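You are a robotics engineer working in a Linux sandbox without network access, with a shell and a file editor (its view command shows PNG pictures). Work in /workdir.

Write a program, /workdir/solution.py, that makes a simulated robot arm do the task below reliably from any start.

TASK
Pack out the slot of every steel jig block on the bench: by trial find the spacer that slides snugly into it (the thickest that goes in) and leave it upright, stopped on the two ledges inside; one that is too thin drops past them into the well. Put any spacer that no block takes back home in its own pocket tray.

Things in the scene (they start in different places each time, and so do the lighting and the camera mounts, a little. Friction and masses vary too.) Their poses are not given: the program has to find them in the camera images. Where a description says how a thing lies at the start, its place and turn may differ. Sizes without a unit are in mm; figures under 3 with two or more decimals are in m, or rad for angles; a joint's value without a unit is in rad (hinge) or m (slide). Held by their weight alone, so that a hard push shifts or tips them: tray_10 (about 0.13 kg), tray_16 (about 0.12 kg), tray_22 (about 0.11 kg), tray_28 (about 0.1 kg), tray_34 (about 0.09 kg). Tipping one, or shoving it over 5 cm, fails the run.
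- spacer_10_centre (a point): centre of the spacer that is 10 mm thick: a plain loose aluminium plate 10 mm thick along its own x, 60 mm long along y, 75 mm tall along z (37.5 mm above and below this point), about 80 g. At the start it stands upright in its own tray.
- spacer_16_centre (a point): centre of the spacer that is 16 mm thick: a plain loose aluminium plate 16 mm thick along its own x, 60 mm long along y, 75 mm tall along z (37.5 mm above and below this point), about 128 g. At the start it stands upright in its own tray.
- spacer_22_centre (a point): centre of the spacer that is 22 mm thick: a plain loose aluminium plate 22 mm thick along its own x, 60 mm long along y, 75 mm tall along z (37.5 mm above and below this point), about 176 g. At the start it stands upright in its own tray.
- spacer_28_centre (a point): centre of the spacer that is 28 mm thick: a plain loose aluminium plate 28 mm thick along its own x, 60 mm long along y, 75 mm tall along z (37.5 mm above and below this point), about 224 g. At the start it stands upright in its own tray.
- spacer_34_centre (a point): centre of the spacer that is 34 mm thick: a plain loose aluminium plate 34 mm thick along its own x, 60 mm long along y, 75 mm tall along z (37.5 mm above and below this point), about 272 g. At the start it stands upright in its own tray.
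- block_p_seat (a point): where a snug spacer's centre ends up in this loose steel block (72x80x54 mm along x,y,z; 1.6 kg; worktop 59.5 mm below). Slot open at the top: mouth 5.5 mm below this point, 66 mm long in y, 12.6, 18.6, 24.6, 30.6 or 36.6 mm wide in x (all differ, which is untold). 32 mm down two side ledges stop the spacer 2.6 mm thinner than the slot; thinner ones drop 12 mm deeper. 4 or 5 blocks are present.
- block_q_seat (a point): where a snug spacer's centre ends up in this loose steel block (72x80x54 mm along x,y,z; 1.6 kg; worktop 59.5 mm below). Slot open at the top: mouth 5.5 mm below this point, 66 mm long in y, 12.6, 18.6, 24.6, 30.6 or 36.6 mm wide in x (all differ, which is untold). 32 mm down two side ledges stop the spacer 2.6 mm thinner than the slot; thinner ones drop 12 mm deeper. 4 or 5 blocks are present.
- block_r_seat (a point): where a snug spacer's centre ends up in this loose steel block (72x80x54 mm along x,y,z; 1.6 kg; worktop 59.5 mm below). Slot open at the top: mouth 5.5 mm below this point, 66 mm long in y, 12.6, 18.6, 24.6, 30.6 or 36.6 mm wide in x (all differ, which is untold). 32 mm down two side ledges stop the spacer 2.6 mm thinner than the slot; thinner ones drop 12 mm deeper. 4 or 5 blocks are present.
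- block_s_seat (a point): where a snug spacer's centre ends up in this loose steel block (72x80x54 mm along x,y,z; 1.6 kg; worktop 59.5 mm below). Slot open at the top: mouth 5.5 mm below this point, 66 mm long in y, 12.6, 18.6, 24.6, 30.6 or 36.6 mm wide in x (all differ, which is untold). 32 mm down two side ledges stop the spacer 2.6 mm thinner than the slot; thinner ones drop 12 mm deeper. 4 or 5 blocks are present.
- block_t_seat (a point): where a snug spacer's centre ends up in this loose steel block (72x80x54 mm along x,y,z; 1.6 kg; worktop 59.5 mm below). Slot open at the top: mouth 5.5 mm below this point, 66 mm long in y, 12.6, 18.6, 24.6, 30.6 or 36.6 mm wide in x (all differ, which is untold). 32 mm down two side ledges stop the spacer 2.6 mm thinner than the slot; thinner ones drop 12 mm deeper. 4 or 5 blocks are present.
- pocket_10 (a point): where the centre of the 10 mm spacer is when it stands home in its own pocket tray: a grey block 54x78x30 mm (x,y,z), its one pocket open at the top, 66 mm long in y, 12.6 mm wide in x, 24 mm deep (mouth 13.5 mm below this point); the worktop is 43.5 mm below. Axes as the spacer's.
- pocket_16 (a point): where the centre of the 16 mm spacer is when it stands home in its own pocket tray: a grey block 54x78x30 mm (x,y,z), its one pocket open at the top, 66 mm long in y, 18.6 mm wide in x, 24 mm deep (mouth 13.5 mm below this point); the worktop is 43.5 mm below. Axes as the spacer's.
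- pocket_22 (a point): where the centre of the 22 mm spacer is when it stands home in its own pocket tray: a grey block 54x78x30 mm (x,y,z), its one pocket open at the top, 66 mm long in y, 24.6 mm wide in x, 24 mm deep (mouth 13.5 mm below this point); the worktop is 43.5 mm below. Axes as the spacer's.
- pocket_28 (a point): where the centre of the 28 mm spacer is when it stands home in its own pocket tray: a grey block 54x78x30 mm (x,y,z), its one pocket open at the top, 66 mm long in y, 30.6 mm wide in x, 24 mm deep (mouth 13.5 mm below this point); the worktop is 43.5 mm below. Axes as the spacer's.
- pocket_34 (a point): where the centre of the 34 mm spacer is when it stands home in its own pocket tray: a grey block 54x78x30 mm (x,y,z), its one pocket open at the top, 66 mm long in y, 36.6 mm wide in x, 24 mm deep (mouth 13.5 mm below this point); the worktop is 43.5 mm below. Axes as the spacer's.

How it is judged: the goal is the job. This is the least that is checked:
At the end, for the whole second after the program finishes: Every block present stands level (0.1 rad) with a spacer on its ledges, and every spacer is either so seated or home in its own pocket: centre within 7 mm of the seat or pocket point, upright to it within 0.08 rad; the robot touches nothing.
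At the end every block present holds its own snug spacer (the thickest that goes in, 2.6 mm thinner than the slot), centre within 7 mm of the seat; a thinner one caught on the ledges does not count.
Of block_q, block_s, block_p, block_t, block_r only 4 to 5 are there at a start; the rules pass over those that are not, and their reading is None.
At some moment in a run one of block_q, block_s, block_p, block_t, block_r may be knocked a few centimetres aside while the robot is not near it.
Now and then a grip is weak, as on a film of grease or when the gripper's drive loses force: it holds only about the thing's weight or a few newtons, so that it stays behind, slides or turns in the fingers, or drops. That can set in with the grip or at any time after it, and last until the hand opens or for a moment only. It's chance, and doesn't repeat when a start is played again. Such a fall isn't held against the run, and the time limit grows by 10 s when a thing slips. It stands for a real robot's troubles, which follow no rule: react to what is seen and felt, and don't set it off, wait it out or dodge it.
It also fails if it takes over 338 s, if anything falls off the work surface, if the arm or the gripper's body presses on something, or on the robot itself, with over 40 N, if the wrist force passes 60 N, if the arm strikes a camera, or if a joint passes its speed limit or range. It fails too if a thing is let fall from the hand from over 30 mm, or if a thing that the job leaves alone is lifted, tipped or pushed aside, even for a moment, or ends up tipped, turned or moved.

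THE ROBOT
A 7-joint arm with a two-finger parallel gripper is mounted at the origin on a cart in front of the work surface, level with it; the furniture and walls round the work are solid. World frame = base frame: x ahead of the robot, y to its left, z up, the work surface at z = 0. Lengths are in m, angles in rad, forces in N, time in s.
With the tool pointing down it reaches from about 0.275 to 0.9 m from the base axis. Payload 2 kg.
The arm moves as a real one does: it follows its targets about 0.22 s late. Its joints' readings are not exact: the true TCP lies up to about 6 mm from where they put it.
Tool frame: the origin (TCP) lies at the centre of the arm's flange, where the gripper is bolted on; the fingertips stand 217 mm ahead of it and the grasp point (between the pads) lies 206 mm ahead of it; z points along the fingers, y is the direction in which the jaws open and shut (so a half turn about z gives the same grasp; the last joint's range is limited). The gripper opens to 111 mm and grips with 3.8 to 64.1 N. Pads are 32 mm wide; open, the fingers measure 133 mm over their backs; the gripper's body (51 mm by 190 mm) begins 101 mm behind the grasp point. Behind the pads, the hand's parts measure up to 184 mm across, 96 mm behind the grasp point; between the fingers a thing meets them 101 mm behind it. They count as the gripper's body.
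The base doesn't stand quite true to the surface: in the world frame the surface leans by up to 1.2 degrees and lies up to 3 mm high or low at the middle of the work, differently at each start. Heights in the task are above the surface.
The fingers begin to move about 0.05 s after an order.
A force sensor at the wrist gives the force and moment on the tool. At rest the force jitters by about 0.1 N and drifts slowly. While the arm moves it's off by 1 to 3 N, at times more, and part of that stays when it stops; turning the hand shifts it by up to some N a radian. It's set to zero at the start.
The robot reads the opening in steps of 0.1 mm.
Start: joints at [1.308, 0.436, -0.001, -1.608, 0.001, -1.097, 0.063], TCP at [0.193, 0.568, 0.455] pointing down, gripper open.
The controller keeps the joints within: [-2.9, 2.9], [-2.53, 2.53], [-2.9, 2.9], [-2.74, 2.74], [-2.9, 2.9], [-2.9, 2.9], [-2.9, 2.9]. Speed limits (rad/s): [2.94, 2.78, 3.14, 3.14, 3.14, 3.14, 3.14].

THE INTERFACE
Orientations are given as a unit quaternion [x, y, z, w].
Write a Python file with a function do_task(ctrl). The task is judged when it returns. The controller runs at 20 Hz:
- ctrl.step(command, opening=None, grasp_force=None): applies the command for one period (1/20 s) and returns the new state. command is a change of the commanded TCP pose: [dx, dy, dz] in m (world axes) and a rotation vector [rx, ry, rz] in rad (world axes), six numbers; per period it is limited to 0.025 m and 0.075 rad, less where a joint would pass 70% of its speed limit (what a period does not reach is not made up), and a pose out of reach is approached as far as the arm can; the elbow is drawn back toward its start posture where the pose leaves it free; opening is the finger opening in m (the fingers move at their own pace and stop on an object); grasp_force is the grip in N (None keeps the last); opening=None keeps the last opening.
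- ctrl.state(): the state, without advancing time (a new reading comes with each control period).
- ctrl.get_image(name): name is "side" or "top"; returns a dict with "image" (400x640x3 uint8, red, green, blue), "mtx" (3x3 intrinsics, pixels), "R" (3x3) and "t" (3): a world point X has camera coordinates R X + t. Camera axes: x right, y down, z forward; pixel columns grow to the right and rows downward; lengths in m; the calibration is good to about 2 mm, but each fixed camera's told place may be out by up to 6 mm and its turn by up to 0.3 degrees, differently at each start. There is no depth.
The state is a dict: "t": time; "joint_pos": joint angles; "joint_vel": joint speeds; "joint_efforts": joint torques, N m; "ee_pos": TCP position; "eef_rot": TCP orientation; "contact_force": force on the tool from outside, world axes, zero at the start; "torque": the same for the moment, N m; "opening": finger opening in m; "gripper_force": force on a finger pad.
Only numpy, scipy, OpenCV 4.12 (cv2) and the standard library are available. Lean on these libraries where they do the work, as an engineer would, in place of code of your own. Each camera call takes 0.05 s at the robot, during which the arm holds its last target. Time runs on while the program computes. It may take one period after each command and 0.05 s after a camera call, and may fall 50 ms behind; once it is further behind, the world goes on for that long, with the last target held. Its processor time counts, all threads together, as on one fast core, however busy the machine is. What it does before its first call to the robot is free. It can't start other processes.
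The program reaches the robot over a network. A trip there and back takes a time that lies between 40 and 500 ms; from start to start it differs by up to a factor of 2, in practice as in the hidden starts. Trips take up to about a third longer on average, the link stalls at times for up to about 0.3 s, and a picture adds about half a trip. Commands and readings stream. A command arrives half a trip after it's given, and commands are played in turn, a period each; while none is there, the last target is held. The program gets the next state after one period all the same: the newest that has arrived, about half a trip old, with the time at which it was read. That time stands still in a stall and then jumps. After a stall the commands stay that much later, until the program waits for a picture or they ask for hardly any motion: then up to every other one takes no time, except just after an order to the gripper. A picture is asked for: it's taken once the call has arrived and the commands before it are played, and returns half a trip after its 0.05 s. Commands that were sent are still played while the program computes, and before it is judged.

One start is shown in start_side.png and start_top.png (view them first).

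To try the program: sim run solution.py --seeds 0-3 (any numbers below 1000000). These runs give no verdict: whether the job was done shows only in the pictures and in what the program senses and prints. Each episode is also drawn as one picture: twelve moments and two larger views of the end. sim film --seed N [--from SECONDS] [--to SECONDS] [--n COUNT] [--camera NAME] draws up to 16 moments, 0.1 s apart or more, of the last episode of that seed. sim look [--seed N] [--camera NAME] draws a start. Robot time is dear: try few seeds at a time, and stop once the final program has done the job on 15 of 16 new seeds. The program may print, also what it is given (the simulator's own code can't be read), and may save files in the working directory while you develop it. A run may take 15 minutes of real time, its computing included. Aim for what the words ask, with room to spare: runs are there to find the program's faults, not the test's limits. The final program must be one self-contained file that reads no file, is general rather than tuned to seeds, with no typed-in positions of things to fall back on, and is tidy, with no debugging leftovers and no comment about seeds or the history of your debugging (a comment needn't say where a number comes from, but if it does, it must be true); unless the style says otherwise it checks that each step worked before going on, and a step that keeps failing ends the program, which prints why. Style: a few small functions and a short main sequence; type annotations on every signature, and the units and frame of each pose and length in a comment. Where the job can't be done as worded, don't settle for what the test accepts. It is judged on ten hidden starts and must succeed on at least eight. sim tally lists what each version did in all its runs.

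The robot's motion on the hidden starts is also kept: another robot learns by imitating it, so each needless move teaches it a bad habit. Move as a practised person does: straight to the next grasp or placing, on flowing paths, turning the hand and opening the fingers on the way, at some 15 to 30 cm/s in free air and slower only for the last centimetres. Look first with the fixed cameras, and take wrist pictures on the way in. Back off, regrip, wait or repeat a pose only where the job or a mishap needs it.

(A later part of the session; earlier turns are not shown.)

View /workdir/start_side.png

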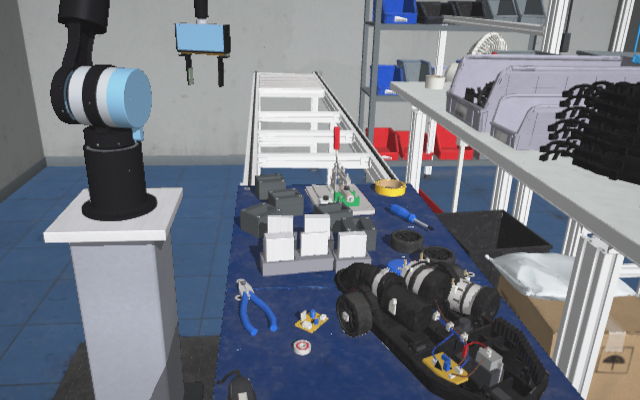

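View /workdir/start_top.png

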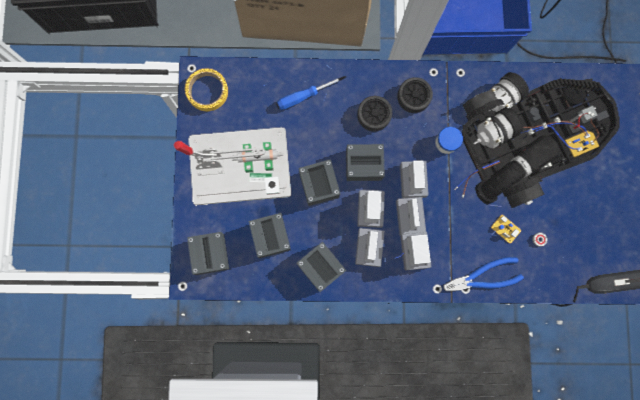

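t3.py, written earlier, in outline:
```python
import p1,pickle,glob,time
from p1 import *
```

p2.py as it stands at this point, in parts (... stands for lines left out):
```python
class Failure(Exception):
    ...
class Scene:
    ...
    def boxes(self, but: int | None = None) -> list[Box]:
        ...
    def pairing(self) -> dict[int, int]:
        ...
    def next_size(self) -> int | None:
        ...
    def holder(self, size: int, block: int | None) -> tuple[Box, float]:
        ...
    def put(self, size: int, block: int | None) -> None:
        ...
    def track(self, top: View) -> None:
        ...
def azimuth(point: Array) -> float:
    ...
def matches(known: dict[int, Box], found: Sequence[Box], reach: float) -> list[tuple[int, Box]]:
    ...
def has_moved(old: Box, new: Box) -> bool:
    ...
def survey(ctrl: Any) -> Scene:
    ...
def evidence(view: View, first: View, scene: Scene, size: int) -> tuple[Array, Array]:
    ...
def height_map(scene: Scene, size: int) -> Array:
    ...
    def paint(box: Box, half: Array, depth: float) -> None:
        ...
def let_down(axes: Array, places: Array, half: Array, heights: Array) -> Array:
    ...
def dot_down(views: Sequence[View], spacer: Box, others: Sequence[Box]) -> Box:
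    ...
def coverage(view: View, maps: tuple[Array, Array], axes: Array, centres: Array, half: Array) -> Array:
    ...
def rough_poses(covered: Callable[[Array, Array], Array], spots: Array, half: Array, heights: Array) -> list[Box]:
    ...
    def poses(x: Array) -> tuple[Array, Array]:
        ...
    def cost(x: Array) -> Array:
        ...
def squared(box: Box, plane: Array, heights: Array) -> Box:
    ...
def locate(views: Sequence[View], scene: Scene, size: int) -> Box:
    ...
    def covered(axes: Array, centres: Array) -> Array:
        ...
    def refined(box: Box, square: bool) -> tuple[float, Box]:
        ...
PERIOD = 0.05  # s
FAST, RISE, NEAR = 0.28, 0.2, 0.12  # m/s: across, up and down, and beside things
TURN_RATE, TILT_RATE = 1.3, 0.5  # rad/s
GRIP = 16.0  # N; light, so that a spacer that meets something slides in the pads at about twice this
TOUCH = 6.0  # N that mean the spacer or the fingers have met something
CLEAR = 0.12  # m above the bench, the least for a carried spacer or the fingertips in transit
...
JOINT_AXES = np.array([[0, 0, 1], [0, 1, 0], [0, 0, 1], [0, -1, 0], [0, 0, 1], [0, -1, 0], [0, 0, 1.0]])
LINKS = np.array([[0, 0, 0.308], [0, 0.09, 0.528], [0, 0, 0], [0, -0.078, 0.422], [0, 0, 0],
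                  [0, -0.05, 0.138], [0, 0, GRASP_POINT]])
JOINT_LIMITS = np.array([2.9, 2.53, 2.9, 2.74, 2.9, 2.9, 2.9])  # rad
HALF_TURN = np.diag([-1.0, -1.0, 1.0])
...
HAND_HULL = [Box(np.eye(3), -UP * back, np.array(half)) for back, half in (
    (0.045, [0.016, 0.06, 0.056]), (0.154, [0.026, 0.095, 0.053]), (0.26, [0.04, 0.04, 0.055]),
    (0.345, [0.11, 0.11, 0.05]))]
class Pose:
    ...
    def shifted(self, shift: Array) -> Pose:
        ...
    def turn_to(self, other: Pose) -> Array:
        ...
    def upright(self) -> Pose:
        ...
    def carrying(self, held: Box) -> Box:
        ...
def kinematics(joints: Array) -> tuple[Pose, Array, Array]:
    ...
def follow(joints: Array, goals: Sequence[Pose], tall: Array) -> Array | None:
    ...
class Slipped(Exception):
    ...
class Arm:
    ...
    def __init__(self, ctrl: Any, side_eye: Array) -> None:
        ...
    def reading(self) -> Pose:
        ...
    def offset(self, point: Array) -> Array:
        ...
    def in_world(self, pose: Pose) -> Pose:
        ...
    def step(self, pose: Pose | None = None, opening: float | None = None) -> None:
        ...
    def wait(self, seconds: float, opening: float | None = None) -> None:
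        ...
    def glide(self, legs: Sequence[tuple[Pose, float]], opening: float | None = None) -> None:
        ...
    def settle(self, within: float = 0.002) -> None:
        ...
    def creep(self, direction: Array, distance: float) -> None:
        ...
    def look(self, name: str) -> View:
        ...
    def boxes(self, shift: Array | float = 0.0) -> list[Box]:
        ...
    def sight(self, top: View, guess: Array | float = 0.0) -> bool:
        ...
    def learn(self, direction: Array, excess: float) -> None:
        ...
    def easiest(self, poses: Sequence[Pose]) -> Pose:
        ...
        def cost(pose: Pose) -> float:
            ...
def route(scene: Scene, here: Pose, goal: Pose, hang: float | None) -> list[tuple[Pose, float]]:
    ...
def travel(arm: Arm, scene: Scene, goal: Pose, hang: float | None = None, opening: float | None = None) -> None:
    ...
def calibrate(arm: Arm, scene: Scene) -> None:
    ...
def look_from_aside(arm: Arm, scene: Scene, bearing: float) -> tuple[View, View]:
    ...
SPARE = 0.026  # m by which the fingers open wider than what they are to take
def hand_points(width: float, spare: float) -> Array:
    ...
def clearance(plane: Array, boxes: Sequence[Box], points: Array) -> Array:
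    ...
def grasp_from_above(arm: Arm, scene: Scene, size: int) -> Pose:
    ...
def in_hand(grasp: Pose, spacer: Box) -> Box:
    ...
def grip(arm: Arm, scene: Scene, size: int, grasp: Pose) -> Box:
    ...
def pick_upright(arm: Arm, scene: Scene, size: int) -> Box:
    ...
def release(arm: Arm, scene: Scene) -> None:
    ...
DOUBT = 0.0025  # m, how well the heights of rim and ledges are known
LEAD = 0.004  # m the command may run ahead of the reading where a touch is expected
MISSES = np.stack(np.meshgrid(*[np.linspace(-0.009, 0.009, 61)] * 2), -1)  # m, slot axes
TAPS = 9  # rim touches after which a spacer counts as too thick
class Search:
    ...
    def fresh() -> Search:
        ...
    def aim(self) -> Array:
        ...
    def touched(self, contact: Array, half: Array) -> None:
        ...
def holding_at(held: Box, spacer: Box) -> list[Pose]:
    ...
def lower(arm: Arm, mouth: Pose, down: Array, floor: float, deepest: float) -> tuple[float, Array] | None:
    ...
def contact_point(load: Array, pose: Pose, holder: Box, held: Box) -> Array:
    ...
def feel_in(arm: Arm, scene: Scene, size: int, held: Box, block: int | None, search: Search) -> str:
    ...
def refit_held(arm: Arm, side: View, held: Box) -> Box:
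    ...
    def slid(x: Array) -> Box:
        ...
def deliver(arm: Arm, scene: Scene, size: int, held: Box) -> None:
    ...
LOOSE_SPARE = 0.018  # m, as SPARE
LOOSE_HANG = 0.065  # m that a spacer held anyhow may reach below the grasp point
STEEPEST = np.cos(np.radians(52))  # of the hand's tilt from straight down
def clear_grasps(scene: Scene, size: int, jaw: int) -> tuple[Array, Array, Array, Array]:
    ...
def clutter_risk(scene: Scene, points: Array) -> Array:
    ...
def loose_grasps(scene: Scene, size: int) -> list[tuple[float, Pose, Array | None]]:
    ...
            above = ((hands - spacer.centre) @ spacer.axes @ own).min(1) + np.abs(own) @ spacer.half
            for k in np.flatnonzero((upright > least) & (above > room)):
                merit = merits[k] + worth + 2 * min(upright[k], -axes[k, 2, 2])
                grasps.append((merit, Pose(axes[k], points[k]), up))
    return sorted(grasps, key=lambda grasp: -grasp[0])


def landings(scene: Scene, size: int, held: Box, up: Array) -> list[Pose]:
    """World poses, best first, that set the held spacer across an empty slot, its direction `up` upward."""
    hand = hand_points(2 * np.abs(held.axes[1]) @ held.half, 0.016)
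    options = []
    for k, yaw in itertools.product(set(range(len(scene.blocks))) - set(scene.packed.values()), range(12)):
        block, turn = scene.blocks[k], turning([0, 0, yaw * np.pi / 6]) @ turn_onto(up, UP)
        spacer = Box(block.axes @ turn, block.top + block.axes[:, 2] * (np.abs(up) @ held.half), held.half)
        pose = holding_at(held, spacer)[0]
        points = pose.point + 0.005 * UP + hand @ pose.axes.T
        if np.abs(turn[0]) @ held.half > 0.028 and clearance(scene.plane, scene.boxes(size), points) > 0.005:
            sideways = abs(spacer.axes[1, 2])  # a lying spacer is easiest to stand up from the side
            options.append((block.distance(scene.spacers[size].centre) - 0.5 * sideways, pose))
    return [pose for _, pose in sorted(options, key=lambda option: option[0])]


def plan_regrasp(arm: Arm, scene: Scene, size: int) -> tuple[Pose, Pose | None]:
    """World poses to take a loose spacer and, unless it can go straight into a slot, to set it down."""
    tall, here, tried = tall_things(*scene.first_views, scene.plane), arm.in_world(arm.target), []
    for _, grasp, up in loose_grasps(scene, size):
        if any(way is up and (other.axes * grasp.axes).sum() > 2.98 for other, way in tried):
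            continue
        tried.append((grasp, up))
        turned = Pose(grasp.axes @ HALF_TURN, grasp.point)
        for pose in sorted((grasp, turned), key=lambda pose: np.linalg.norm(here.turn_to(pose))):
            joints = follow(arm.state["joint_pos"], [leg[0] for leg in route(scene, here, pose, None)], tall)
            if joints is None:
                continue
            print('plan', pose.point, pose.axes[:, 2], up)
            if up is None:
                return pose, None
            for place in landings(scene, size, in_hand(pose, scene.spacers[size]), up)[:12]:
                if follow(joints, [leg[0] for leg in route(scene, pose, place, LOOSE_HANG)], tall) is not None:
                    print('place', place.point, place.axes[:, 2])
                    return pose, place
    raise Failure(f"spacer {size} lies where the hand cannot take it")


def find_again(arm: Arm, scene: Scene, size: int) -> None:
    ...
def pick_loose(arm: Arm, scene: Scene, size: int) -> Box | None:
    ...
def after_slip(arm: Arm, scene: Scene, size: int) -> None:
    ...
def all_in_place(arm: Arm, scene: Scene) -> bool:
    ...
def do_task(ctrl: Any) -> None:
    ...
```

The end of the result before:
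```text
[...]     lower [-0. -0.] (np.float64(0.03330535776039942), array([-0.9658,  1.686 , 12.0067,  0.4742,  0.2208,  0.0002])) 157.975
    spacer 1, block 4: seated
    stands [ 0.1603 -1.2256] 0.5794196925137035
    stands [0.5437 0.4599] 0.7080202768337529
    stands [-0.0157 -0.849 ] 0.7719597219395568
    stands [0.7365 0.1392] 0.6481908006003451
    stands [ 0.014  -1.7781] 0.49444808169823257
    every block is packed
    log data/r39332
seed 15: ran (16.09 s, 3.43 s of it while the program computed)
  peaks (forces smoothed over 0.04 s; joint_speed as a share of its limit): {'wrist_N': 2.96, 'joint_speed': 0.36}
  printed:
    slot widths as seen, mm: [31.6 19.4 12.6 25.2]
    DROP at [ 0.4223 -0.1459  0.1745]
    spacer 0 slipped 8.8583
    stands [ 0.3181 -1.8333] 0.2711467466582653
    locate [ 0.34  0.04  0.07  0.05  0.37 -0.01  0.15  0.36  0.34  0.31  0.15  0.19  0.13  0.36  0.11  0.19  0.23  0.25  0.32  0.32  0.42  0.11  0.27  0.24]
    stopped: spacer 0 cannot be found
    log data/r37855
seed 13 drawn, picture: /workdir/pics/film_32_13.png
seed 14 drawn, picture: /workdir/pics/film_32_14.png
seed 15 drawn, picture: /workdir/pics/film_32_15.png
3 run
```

```bash
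cd /workdir && OMP_NUM_THREADS=1 python3 replay.py r37787 r37855; python3 - <<'E'
import pickle,cv2,numpy as np
rows=[]
for f in ('r37787','r37855'):
    log,pics=pickle.load(open(f'data/{f}.pkl','rb'))
    rows.append(np.hstack([p[1]['image'][...,::-1] for p in pics[-2:]]))
cv2.imwrite('z2.png',cv2.resize(np.vstack(rows),None,fx=1.6,fy=1.6,interpolation=cv2.INTER_CUBIC))
E
```

View /workdir/z2.png

View /workdir/pics/film_32_14.png

```text
locate [ 0.04  0.1   0.19  0.3   0.31  0.31  0.34  0.34  0.37  0.05  0.11  0.34  0.29  0.28  0.29  0.35  0.34  0.3  -0.08 -0.08  0.08 -0.1  -0.08  0.16 -0.  ]
spacer 2 cannot be found
r37787 2 [ 0.415 -0.378  0.045] [0.007 0.015 1.   ] 3.354337465
  tall 170 [0.62 0.1  0.07] [0.64 0.15 0.2 ]
  grasps 1326 [(np.float64(13.24), None), (np.float64(13.22), None)] 0.8478170839999999
plan [ 0.417 -0.378  0.064] [-0.092  0.013 -0.996] None
  plan time 0.9051164459999992
locate [ 0.34  0.04  0.07  0.05  0.37 -0.01  0.15  0.36  0.34  0.31  0.15  0.19  0.13  0.36  0.11  0.19  0.23  0.25  0.32  0.32  0.42  0.11  0.27  0.24]
spacer 0 cannot be found
r37855 0 [ 0.393 -0.377  0.035] [0.015 0.    1.   ] 2.444330798
  tall 140 [0.61 0.1  0.06] [0.63 0.14 0.2 ]
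  grasps 1515 [(np.float64(13.24), None), (np.float64(13.22), None)] 0.6510420640000003
plan [ 0.395 -0.377  0.054] [-0.092  0.021 -0.996] None
  plan time 0.6543683910000002
```

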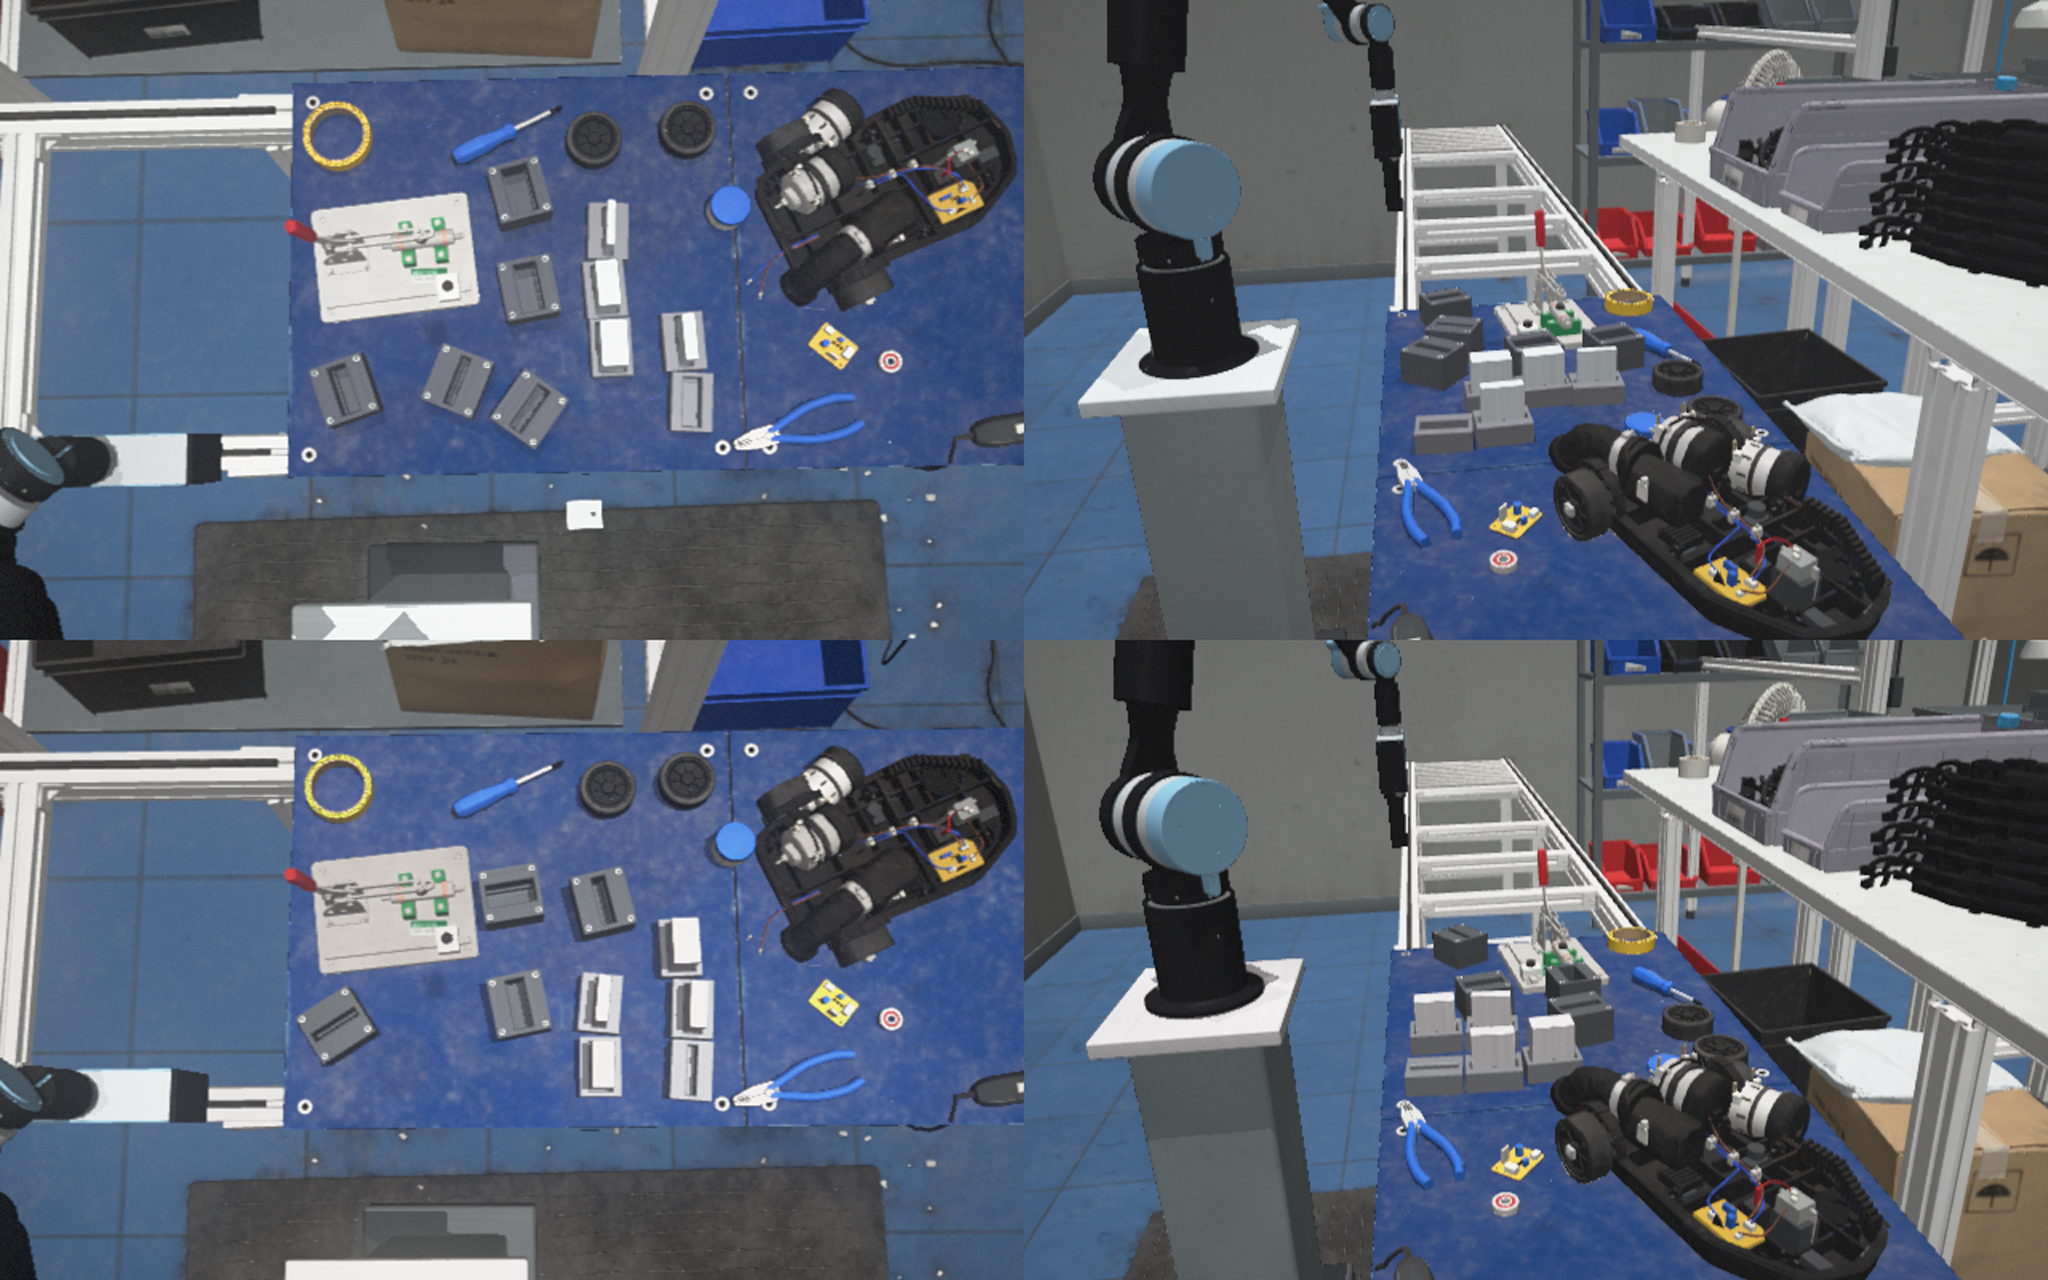

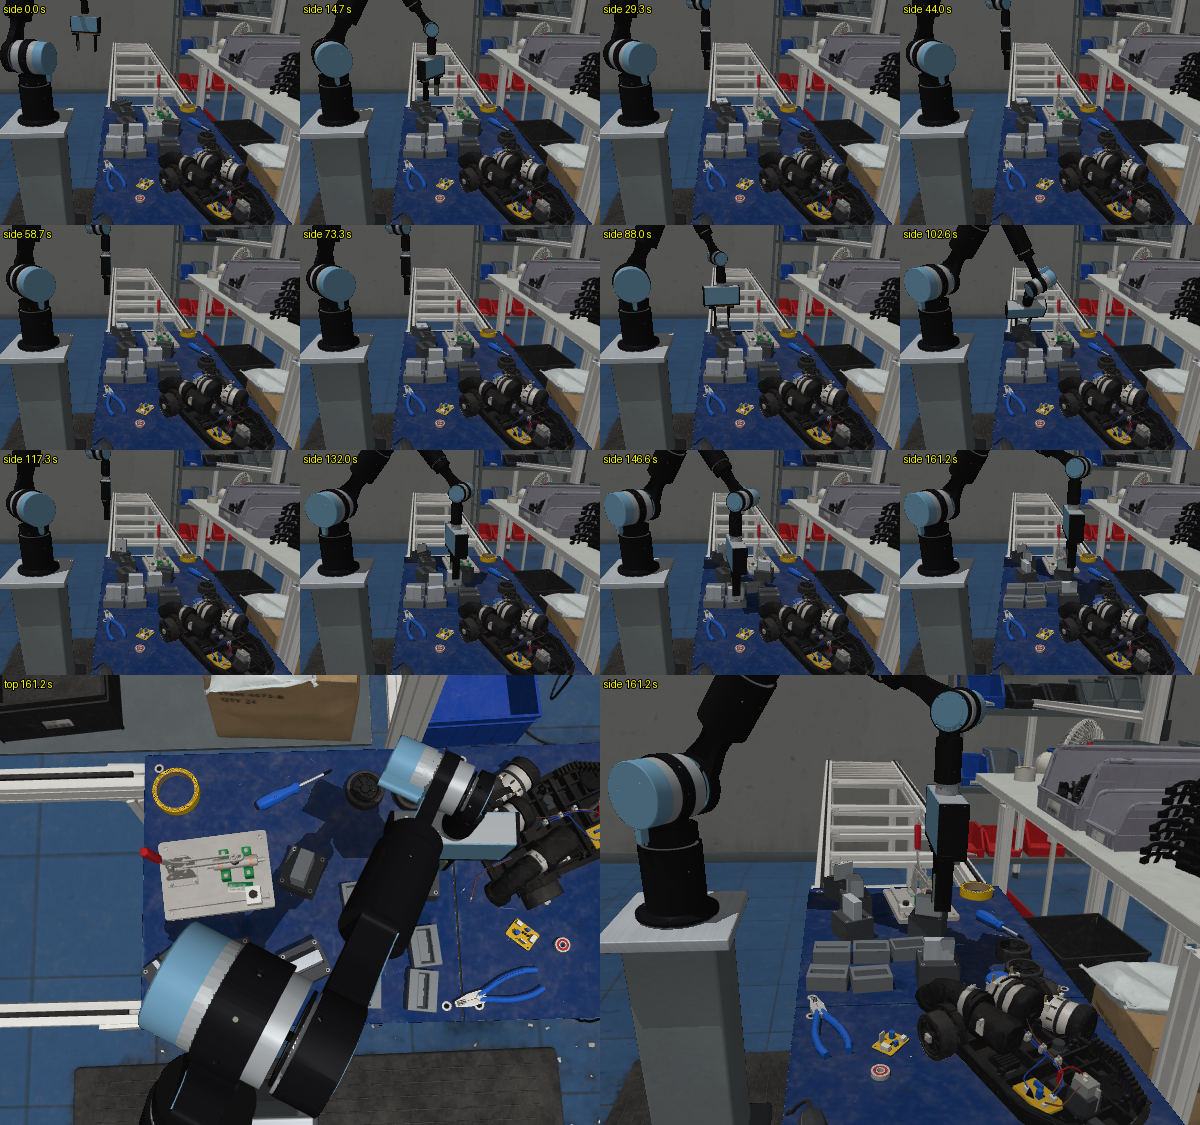

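```bash
cd /workdir && OMP_NUM_THREADS=1 python3 replay.py r39332 | grep -v -E 'tall|locate'
```

View /workdir/z1.png

```text
r39332 0 [ 0.485  0.078 -0.004] [-1.    -0.011  0.001] 2.337368159
  grasps 4 [(np.float64(5.07), array([-1., -0., -0.])), (np.float64(5.01), array([-1., -0., -0.]))] 0.32061322100000034
plan [0.465 0.093 0.007] [-0.008  0.007 -1.   ] [-1. -0. -0.]
place [0.39  0.109 0.06 ] [-0.012 -0.009 -1.   ]
  plan time 0.4069561239999997
r39332 0 [0.416 0.114 0.05 ] [-1.    -0.009 -0.007] 2.564563111
  grasps 307 [(np.float64(6.42), array([-1., -0., -0.])), (np.float64(6.41), array([-1., -0., -0.]))] 0.5949300879999999
plan [0.415 0.117 0.062] [ 0.012 -0.029 -1.   ] [-1. -0. -0.]
place [0.415 0.116 0.062] [ 0.012 -0.029 -1.   ]
  plan time 0.694845011
r39332 0 [0.416 0.112 0.05 ] [-1.    -0.009 -0.007] 2.2909562159999997
  grasps 302 [(np.float64(6.41), array([-1., -0., -0.])), (np.float64(6.39), array([-1., -0., -0.]))] 0.5883192650000009
plan [0.415 0.115 0.064] [ 0.003  0.045 -0.999] [-1. -0. -0.]
place [0.415 0.115 0.064] [ 0.003  0.045 -0.999]
  plan time 0.6938484659999986
r39332 0 [0.415 0.112 0.05 ] [-1.    -0.009 -0.006] 2.442424353
  grasps 301 [(np.float64(6.41), array([-1., -0., -0.])), (np.float64(6.39), array([-1., -0., -0.]))] 0.5718538550000005
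plan [0.415 0.116 0.064] [ 0.003  0.045 -0.999] [-1. -0. -0.]
place [0.415 0.115 0.064] [ 0.003  0.045 -0.999]
  plan time 0.6835799169999994
r39332 0 [0.416 0.112 0.05 ] [ 1.     0.008 -0.007] 2.250122673
  grasps 287 [(np.float64(6.57), array([1., 0., 0.])), (np.float64(6.49), array([1., 0., 0.]))] 0.5911009319999998
plan [0.415 0.113 0.061] [ 0.012 -0.024 -1.   ] [1. 0. 0.]
place [0.415 0.112 0.061] [ 0.007  0.012 -1.   ]
  plan time 0.6811799659999984
r39332 0 [0.416 0.115 0.05 ] [ 1.    -0.009  0.006] 2.2531732799999986
  grasps 288 [(np.float64(7.84), array([0., 0., 1.])), (np.float64(7.8), array([0., 0., 1.]))] 0.5994941760000003
plan [0.42  0.077 0.06 ] [-0.087  0.739 -0.669] [0. 0. 1.]
place [0.411 0.104 0.12 ] [ 0.261  0.609 -0.749]
  plan time 0.6882736119999997
r39332 0 [0.413 0.11  0.082] [-0.002 -0.011  1.   ] 2.0707233539999983
  grasps 2096 [(np.float64(13.22), None), (np.float64(13.22), None)] 0.5612966419999985
plan [0.417 0.108 0.109] [-0.098  0.038 -0.995] None
  plan time 0.6105557080000032
```

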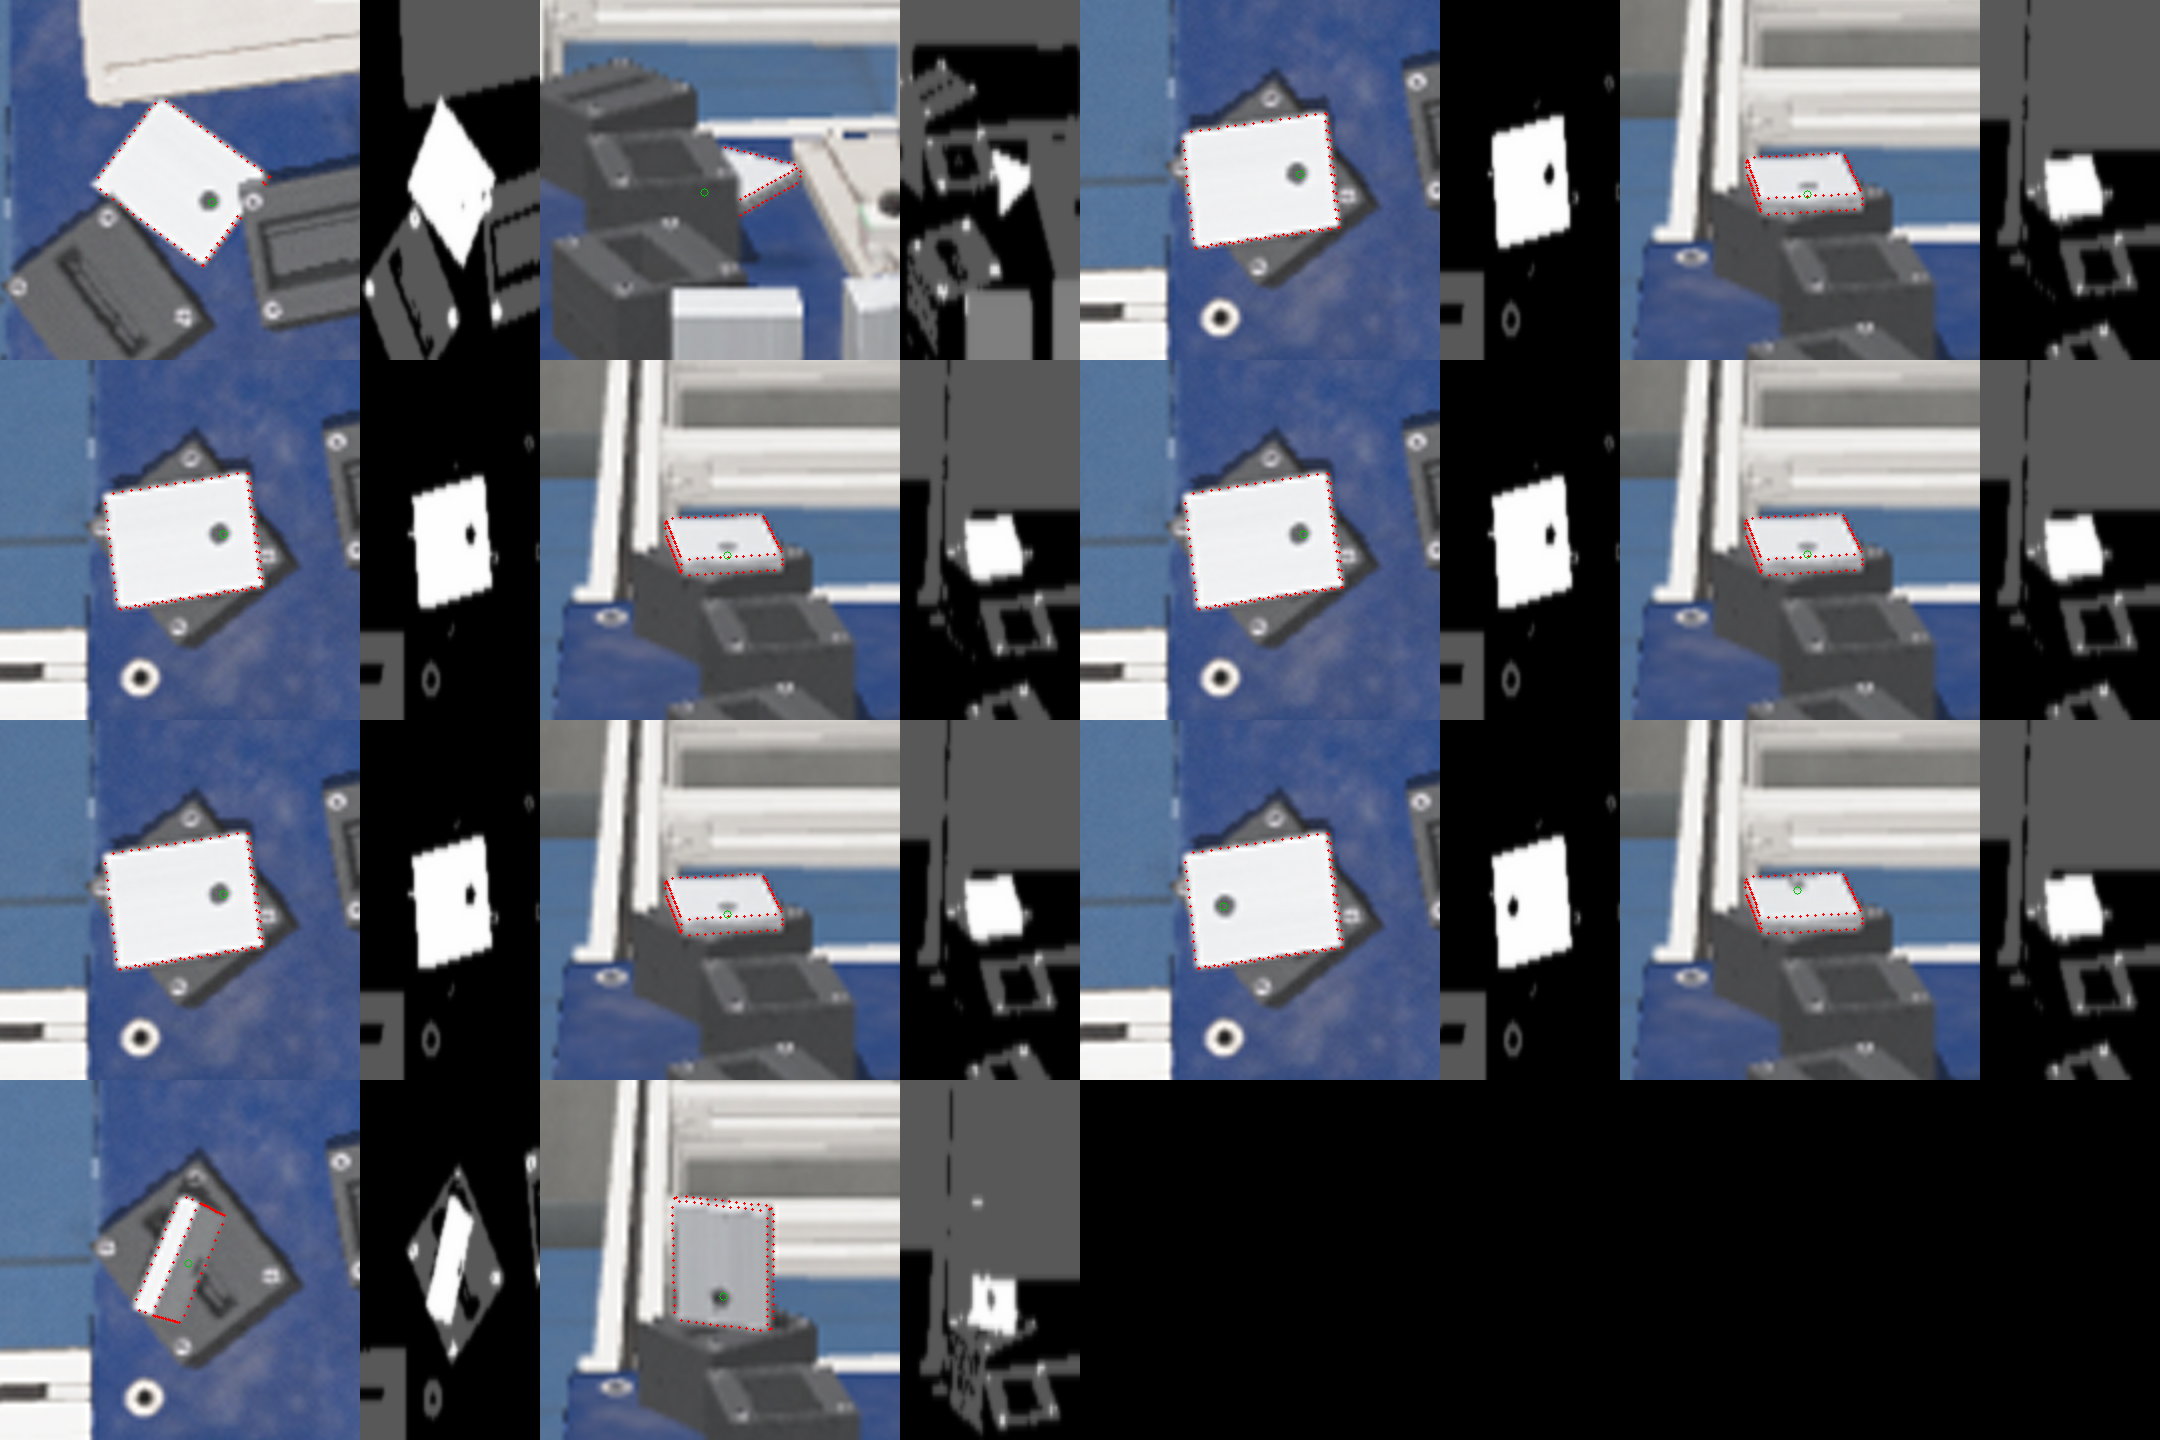

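```bash
cd /workdir && python3 - <<'E'
s=open('p2.py').read()
old=s[s.index("def landings("):s.index("def plan_regrasp")]
new='''def landings(scene: Scene, size: int, held: Box, up: Array) -> list[Pose]:
    """New world poses, best first, that set the held spacer across an empty slot, its own `up` upward."""
    hand, lay = hand_points(2 * np.abs(held.axes[1]) @ held.half, 0.016), scene.spacers[size]
    middle, options = np.mean([block.centre[1] for block in scene.blocks]), []
    for k, yaw in itertools.product(set(range(len(scene.blocks))) - set(scene.packed.values()), range(12)):
        block, turn = scene.blocks[k], turning([0, 0, yaw * np.pi / 6]) @ turn_onto(up, UP)
        spacer = Box(block.axes @ turn, block.top + block.axes[:, 2] * (np.abs(up) @ held.half), held.half)
        pose = holding_at(held, spacer)[0]
        room = clearance(scene.plane, scene.boxes(size), pose.point + 0.005 * UP + hand @ pose.axes.T)
        as_before = lay.distance(spacer.centre) < 0 and lay.axes[:, 2] @ spacer.axes[:, 2] > 0.7
        if np.abs(turn[0]) @ held.half > 0.028 and room > 0.005 and not as_before:
            # A lying spacer is easiest to stand up with its top toward the middle of the bench.
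            inward = spacer.axes[1, 2] * np.sign(middle - block.centre[1])
            options.append((block.distance(lay.centre) - 0.5 * inward, pose))
    return [pose for _, pose in sorted(options, key=lambda option: option[0])]


'''
s=s.replace(old,new)
open('p2.py','w').write(s)
E
cat > wrong.py <<'E'

_survey=survey
def survey(ctrl):
    sc=_survey(ctrl); pairs=sc.pairing(); s=sc.next_size(); b=pairs[s]
    spare=set(range(5))-set(pairs)
    o=s+WRONG if 0<=s+WRONG<5 else s-WRONG
    sc.misfit[:,[s,o]]=sc.misfit[:,[o,s]]
    print('true',pairs,'now',sc.pairing())
    return sc
E
OMP_NUM_THREADS=1 python3 replay.py r39332 | grep -E '^r3|^pla[nc]e? \[' | head -9
(cat p1.py p2.py; echo WRONG=-1; cat wrong.py wrap.py) > dev.py && sim run dev.py --seeds 15-16 | grep -v sight | cut -c1-200
```

```text
r39332 0 [ 0.485  0.078 -0.004] [-1.    -0.011  0.001] 2.3167432359999998
plan [0.465 0.093 0.007] [-0.008  0.007 -1.   ] [-1. -0. -0.]
place [0.44  0.116 0.061] [ 0.031 -0.003 -1.   ]
r39332 0 [0.416 0.114 0.05 ] [-1.    -0.009 -0.007] 2.3868789050000006
plan [0.415 0.117 0.062] [ 0.012 -0.029 -1.   ] [-1. -0. -0.]
place [0.414 0.109 0.062] [ 0.018  0.016 -1.   ]
r39332 0 [0.416 0.112 0.05 ] [-1.    -0.009 -0.007] 2.307671204
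plan [0.415 0.115 0.064] [ 0.003  0.045 -0.999] [-1. -0. -0.]
place [0.414 0.11  0.064] [-0.01  -0.053 -0.999]
seed 15: ran (93.63 s, 1.01 s of it while the program computed)
  peaks (forces smoothed over 0.04 s; joint_speed as a share of its limit): {'wrist_N': 33.94, 'joint_speed': 0.47}
  printed:
    slot widths as seen, mm: [31.6 19.4 12.6 25.2]
    true {3: 0, 1: 1, 0: 2, 2: 3} now {3: 0, 0: 1, 1: 2, 2: 3}
    lower [-0. -0.] (np.float64(-0.0005202413792411863), array([-3.8889,  0.791 , 22.1716,  0.3314,  0.7663,  0.0084])) 9.6083
    contact [-10.5331   5.8292]
    lower [ 2.1 -0. ] (np.float64(-0.0002546699450087131), array([-3.6068,  1.4245, 22.351 ,  0.3031,  0.847 ,  0.0087])) 11.2167
    contact [0.1181 9.4112]
    spacer 1, block 2: refused
    refit [ 0.0015 -0.0002  0.0006] 0.662191716559056
    lower [ 3.9 -0.3] (np.float64(-0.0001790889844517169), array([-2.7049,  1.8958, 20.9024,  0.3332,  0.6811, -0.0012])) 16.175
    contact [ 5.2616 11.7098]
    lower [ 1.5 -4.2] (np.float64(8.525641180696613e-05), array([-2.4734,  0.504 , 14.5118,  0.1059,  0.5574,  0.004 ])) 17.6167
    contact [-2.1907  9.274 ]
    lower [-1.8 -0.6] (np.float64(0.00031488114666187), array([-1.9226,  0.3858, 11.5099,  0.0111,  0.3089,  0.0014])) 19.1167
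    contact [-7.9269 20.1122]
    lower [ 3.9 -5.1] (np.float64(0.00043269974650416413), array([-1.7662,  0.6156, 13.8355,  0.1212,  0.4399, -0.0067])) 20.825
    contact [2.2949 7.7081]
    lower [-0.6 -4.5] (np.float64(0.0007574720120943368), array([-3.6716,  0.084 , 23.5224,  0.0763,  0.835 ,  0.0132])) 22.475
    contact [-3.7026  5.3216]
    lower [ 1.8 -9. ] (np.float64(0.0012708147949403695), array([-3.2446,  1.4211, 23.8054,  0.2512,  0.784 ,  0.0267])) 24.2667
    contact [ 2.5514 10.1632]
    lower [0.3 3.6] (np.float64(0.00190595522353771), array([-2.9089,  1.2959, 20.8127,  0.2774,  0.6141,  0.0196])) 26.3167
    contact [-2.2417 10.743 ]
    spacer 1, block 2: refused
    refit [ 0.0006 -0.0036 -0.0067] 0.6267076994094086
    lower [-0. -0.] (np.float64(-0.0011805169478797278), array([-5.4227,  1.6821, 30.3456,  0.4702,  1.1915,  0.0315])) 30.9083
    contact [-4.3847  5.1408]
    lower [ 2.1 -0. ] (np.float64(-0.0005593196213203854), array([-3.5421,  2.0136, 25.2396,  0.4083,  0.9217, -0.0002])) 32.0833
    contact [4.7145 6.0012]
    spacer 1, block 2: refused
    refit [ 0.0052 -0.0003 -0.0019] 0.6650070276336321
    lower [-0. -0.] (np.float64(-0.0007015142115438049), array([-3.1978,  1.3239, 22.2233,  0.334 ,  0.6244,  0.0187])) 36.9167
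    contact [-5.3338  1.926 ]
    lower [ 2.1 -0. ] (np.float64(-0.0005416013142178497), array([-2.6723,  1.5414, 16.0303,  0.2643,  0.53  ,  0.0035])) 38.5167
    contact [-1.7983  9.1977]
    spacer 1, block 2: refused
    block 3 has moved
    refit [-0.0052 -0.001  -0.0217] 0.6263233900285692
    lower [-0. -0.] (np.float64(-0.0012735208694372314), array([-2.0403, -1.7486, 15.6129, -0.1514,  0.3891, -0.0001])) 43.4167
    contact [-15.5868 -14.0355]
    lower [ 2.1 -0. ] (np.float64(-0.0007784280991361358), array([-3.9007,  2.3072, 27.661 ,  0.4039,  0.9118, -0.0056])) 44.5917
    contact [3.0192 5.0262]
    spacer 1, block 2: refused
    refit [ 0.0002 -0.002  -0.0184] 0.6588084885729363
    lower [-0.6  3.9] (np.float64(-0.0005118857549842344), array([-2.8295,  1.3003, 20.8783,  0.1582,  0.5124,  0.0064])) 49.2083
    contact [-2.0209 10.1299]
    lower [ 3.9 -0.3] (np.float64(-0.000305342609491868), array([-2.6624,  2.1957, 22.5375,  0.302 ,  0.6349, -0.0001])) 50.65
    contact [6.564  8.4816]
    lower [ 1.8 -4.2] (np.float64(-0.0001494096912433488), array([-2.0243,  1.2245, 14.7444,  0.1763,  0.4074,  0.0029])) 52.05
    contact [0.7249 9.5384]
    lower [-2.1 -0.3] (np.float64(-0.00011168744170976169), array([-2.3443,  1.1835, 15.8557,  0.1884,  0.37  , -0.0038])) 53.4
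    contact [-6.3278 11.5774]
    lower [-0.3 -3.6] (np.float64(-3.808010396049684e-05), array([-2.2929,  1.6974, 18.9358,  0.2926,  0.4097,  0.0117])) 54.75
    contact [-1.7714  9.0035]
    lower [1.8 4.2] (np.float64(-1.9049485100397965e-05), array([-2.1442,  1.4867, 18.4837,  0.1962,  0.4654,  0.002 ])) 56.5583
    contact [3.64   8.4555]
    lower [ 1.8 -9. ] (np.float64(-5.4011704625907015e-05), array([-1.469 ,  1.0993, 14.1327,  0.1225,  0.3363,  0.0018])) 58.3
    contact [5.7833 8.5794]
    spacer 1, block 2: refused
    refit [-0.0005 -0.0024  0.0034] 0.6613775695888043
    lower [-0. -0.] (np.float64(0.032953201540225276), array([-1.512 ,  0.6432, 13.0781,  0.3647,  0.1922,  0.0217])) 66.1667
    spacer 1, block 1: seated
    lower [-0. -0.] (np.float64(0.03156368681708036), array([-5.4275, -0.0486, 33.7915, -0.0293,  1.4448,  0.0174])) 74.7
    spacer 0, block 2: seated
    lower [-0. -0.] (np.float64(0.032568880979595774), array([-2.2863,  1.0938, 13.8934,  0.4658,  0.6451, -0.0046])) 82.9333
    spacer 3, block 0: seated
    lower [-0. -0.] (np.float64(0.03170948179741854), array([-2.1263,  0.4299, 15.075 ,  0.3872,  0.5183,  0.0264])) 90.4583
    spacer 2, block 3: seated
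    stands [ 0.8517 -1.5334] 0.6777324932043404
    stands [-0.7488 -1.3514] 0.7273507421980916
    stands [ 0.431 -0.749] 0.6289251607287542
    stands [ 0.1739 -2.2456] 0.681918920725329
    stands [-0.2747 -0.7133] 0.6655130212126988
    every block is packed
    log data/r41607
seed 16: ran (46.96 s, 0.86 s of it while the program computed)
  peaks (forces smoothed over 0.04 s; joint_speed as a share of its limit): {'wrist_N': 36.98, 'joint_speed': 0.44}
  printed:
    slot widths as seen, mm: [19.6 31.8 13.8 37. ]
    true {1: 0, 3: 1, 0: 2, 4: 3} now {1: 0, 4: 1, 0: 2, 3: 3}
    lower [-0. -0.] None 12.9917
    stands [  0.5362 -11.1622] 0.560354847141312
    spacer 3, block 3: sank
    refit [0.0012 0.0024 0.0223] 0.5326883567537352
    lower [-0. -0.] (np.float64(0.030943283070236114), array([-3.8471,  3.0612, 31.9082,  0.79  ,  1.1466, -0.0124])) 20.1917
    spacer 3, block 1: seated
    lower [-0. -0.] (np.float64(0.031576198706418236), array([-3.1981,  2.0407, 28.411 ,  0.225 ,  0.8906,  0.0162])) 27.7833
    spacer 4, block 3: seated
    lower [-0. -0.] (np.float64(0.030535809051069156), array([-3.4513,  1.1159, 30.7902,  0.4134,  0.7002, -0.027 ])) 35.475
    spacer 0, block 2: seated
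    lower [-0. -0.] (np.float64(0.03282110529198912), array([-1.8712,  1.7673, 12.6098,  0.329 ,  0.5574, -0.0102])) 43.6167
    spacer 1, block 0: seated
    stands [ 0.9122 -0.8757] 0.6429313462083089
    stands [ 0.154  -0.9995] 0.7361544595222254
    stands [-0.1974 -0.6072] 0.6701474614290907
    stands [ 0.6959 -0.3275] 0.659824314161424
    stands [ 1.0744 -0.9913] 0.7615946620650914
    every block is packed
    log data/r40972
seed 15 drawn, picture: /workdir/pics/film_34_15.png
seed 16 drawn, picture: /workdir/pics/film_34_16.png
2 run
```

```bash
cd /workdir && cat > t12.py <<'E'
import sys,pickle,numpy as np,cv2
exec(open('p1.py').read()+open('p2.py').read())
from t3 import overlay
np.set_printoptions(linewidth=200,suppress=True,precision=4)
log,pics=pickle.load(open('data/r41607.pkl','rb'))
top,side=View(pics[0][1]),View(pics[1][1])
class C:
    def __init__(s): s.i=0
    def get_image(s,n): s.i+=1; return pics[s.i-1][1]
sc=survey(C()); eye=sc.first_views[1].eye
ims=[]
for n,r,st,k in pics:
    if n=='side' and 10<st['t']<63:
        v=View(r); v.eye=eye
        ax=Rotation.from_quat(st['eef_rot']).as_matrix(); p=st['ee_pos']+GRASP_POINT*ax[:,2]
        c=v.project(p).astype(int); print(st['t'],p,c)
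        x,q=fit_edges([v],lambda x:hand_boxes(ax,p+v.right*x[0]+UP*x[1],st['opening']),[.004]*2); print(x,q)
        b=hand_boxes(ax,p+v.right*x[0]+UP*x[1],st['opening'])
        ims.append(overlay(v,b,5,(c[0]-35,c[1]-70,70,120),[]))
cv2.imwrite('z1.png',np.hstack(ims))
E
python3 t12.py
```

View /workdir/z1.png

```text
slot widths as seen, mm: [31.6 19.4 12.6 25.2]
13.8583 [0.3481 0.2649 0.2004] [233 124]
[0.0023 0.0008] 0.6587309471953133
28.675 [0.3482 0.2647 0.2003] [233 124]
[0.0023 0.001 ] 0.6435408141011495
34.5083 [0.3482 0.2647 0.2004] [233 124]
[0.0025 0.0008] 0.6497433617948717
41.1583 [0.3481 0.2649 0.2004] [233 124]
[0.0023 0.0007] 0.6524608967918061
46.9167 [0.3482 0.2647 0.2004] [233 124]
[0.0024 0.0008] 0.650610445638566
60.7333 [0.3481 0.2649 0.2004] [233 124]
[0.0023 0.0009] 0.6630080164156021
```

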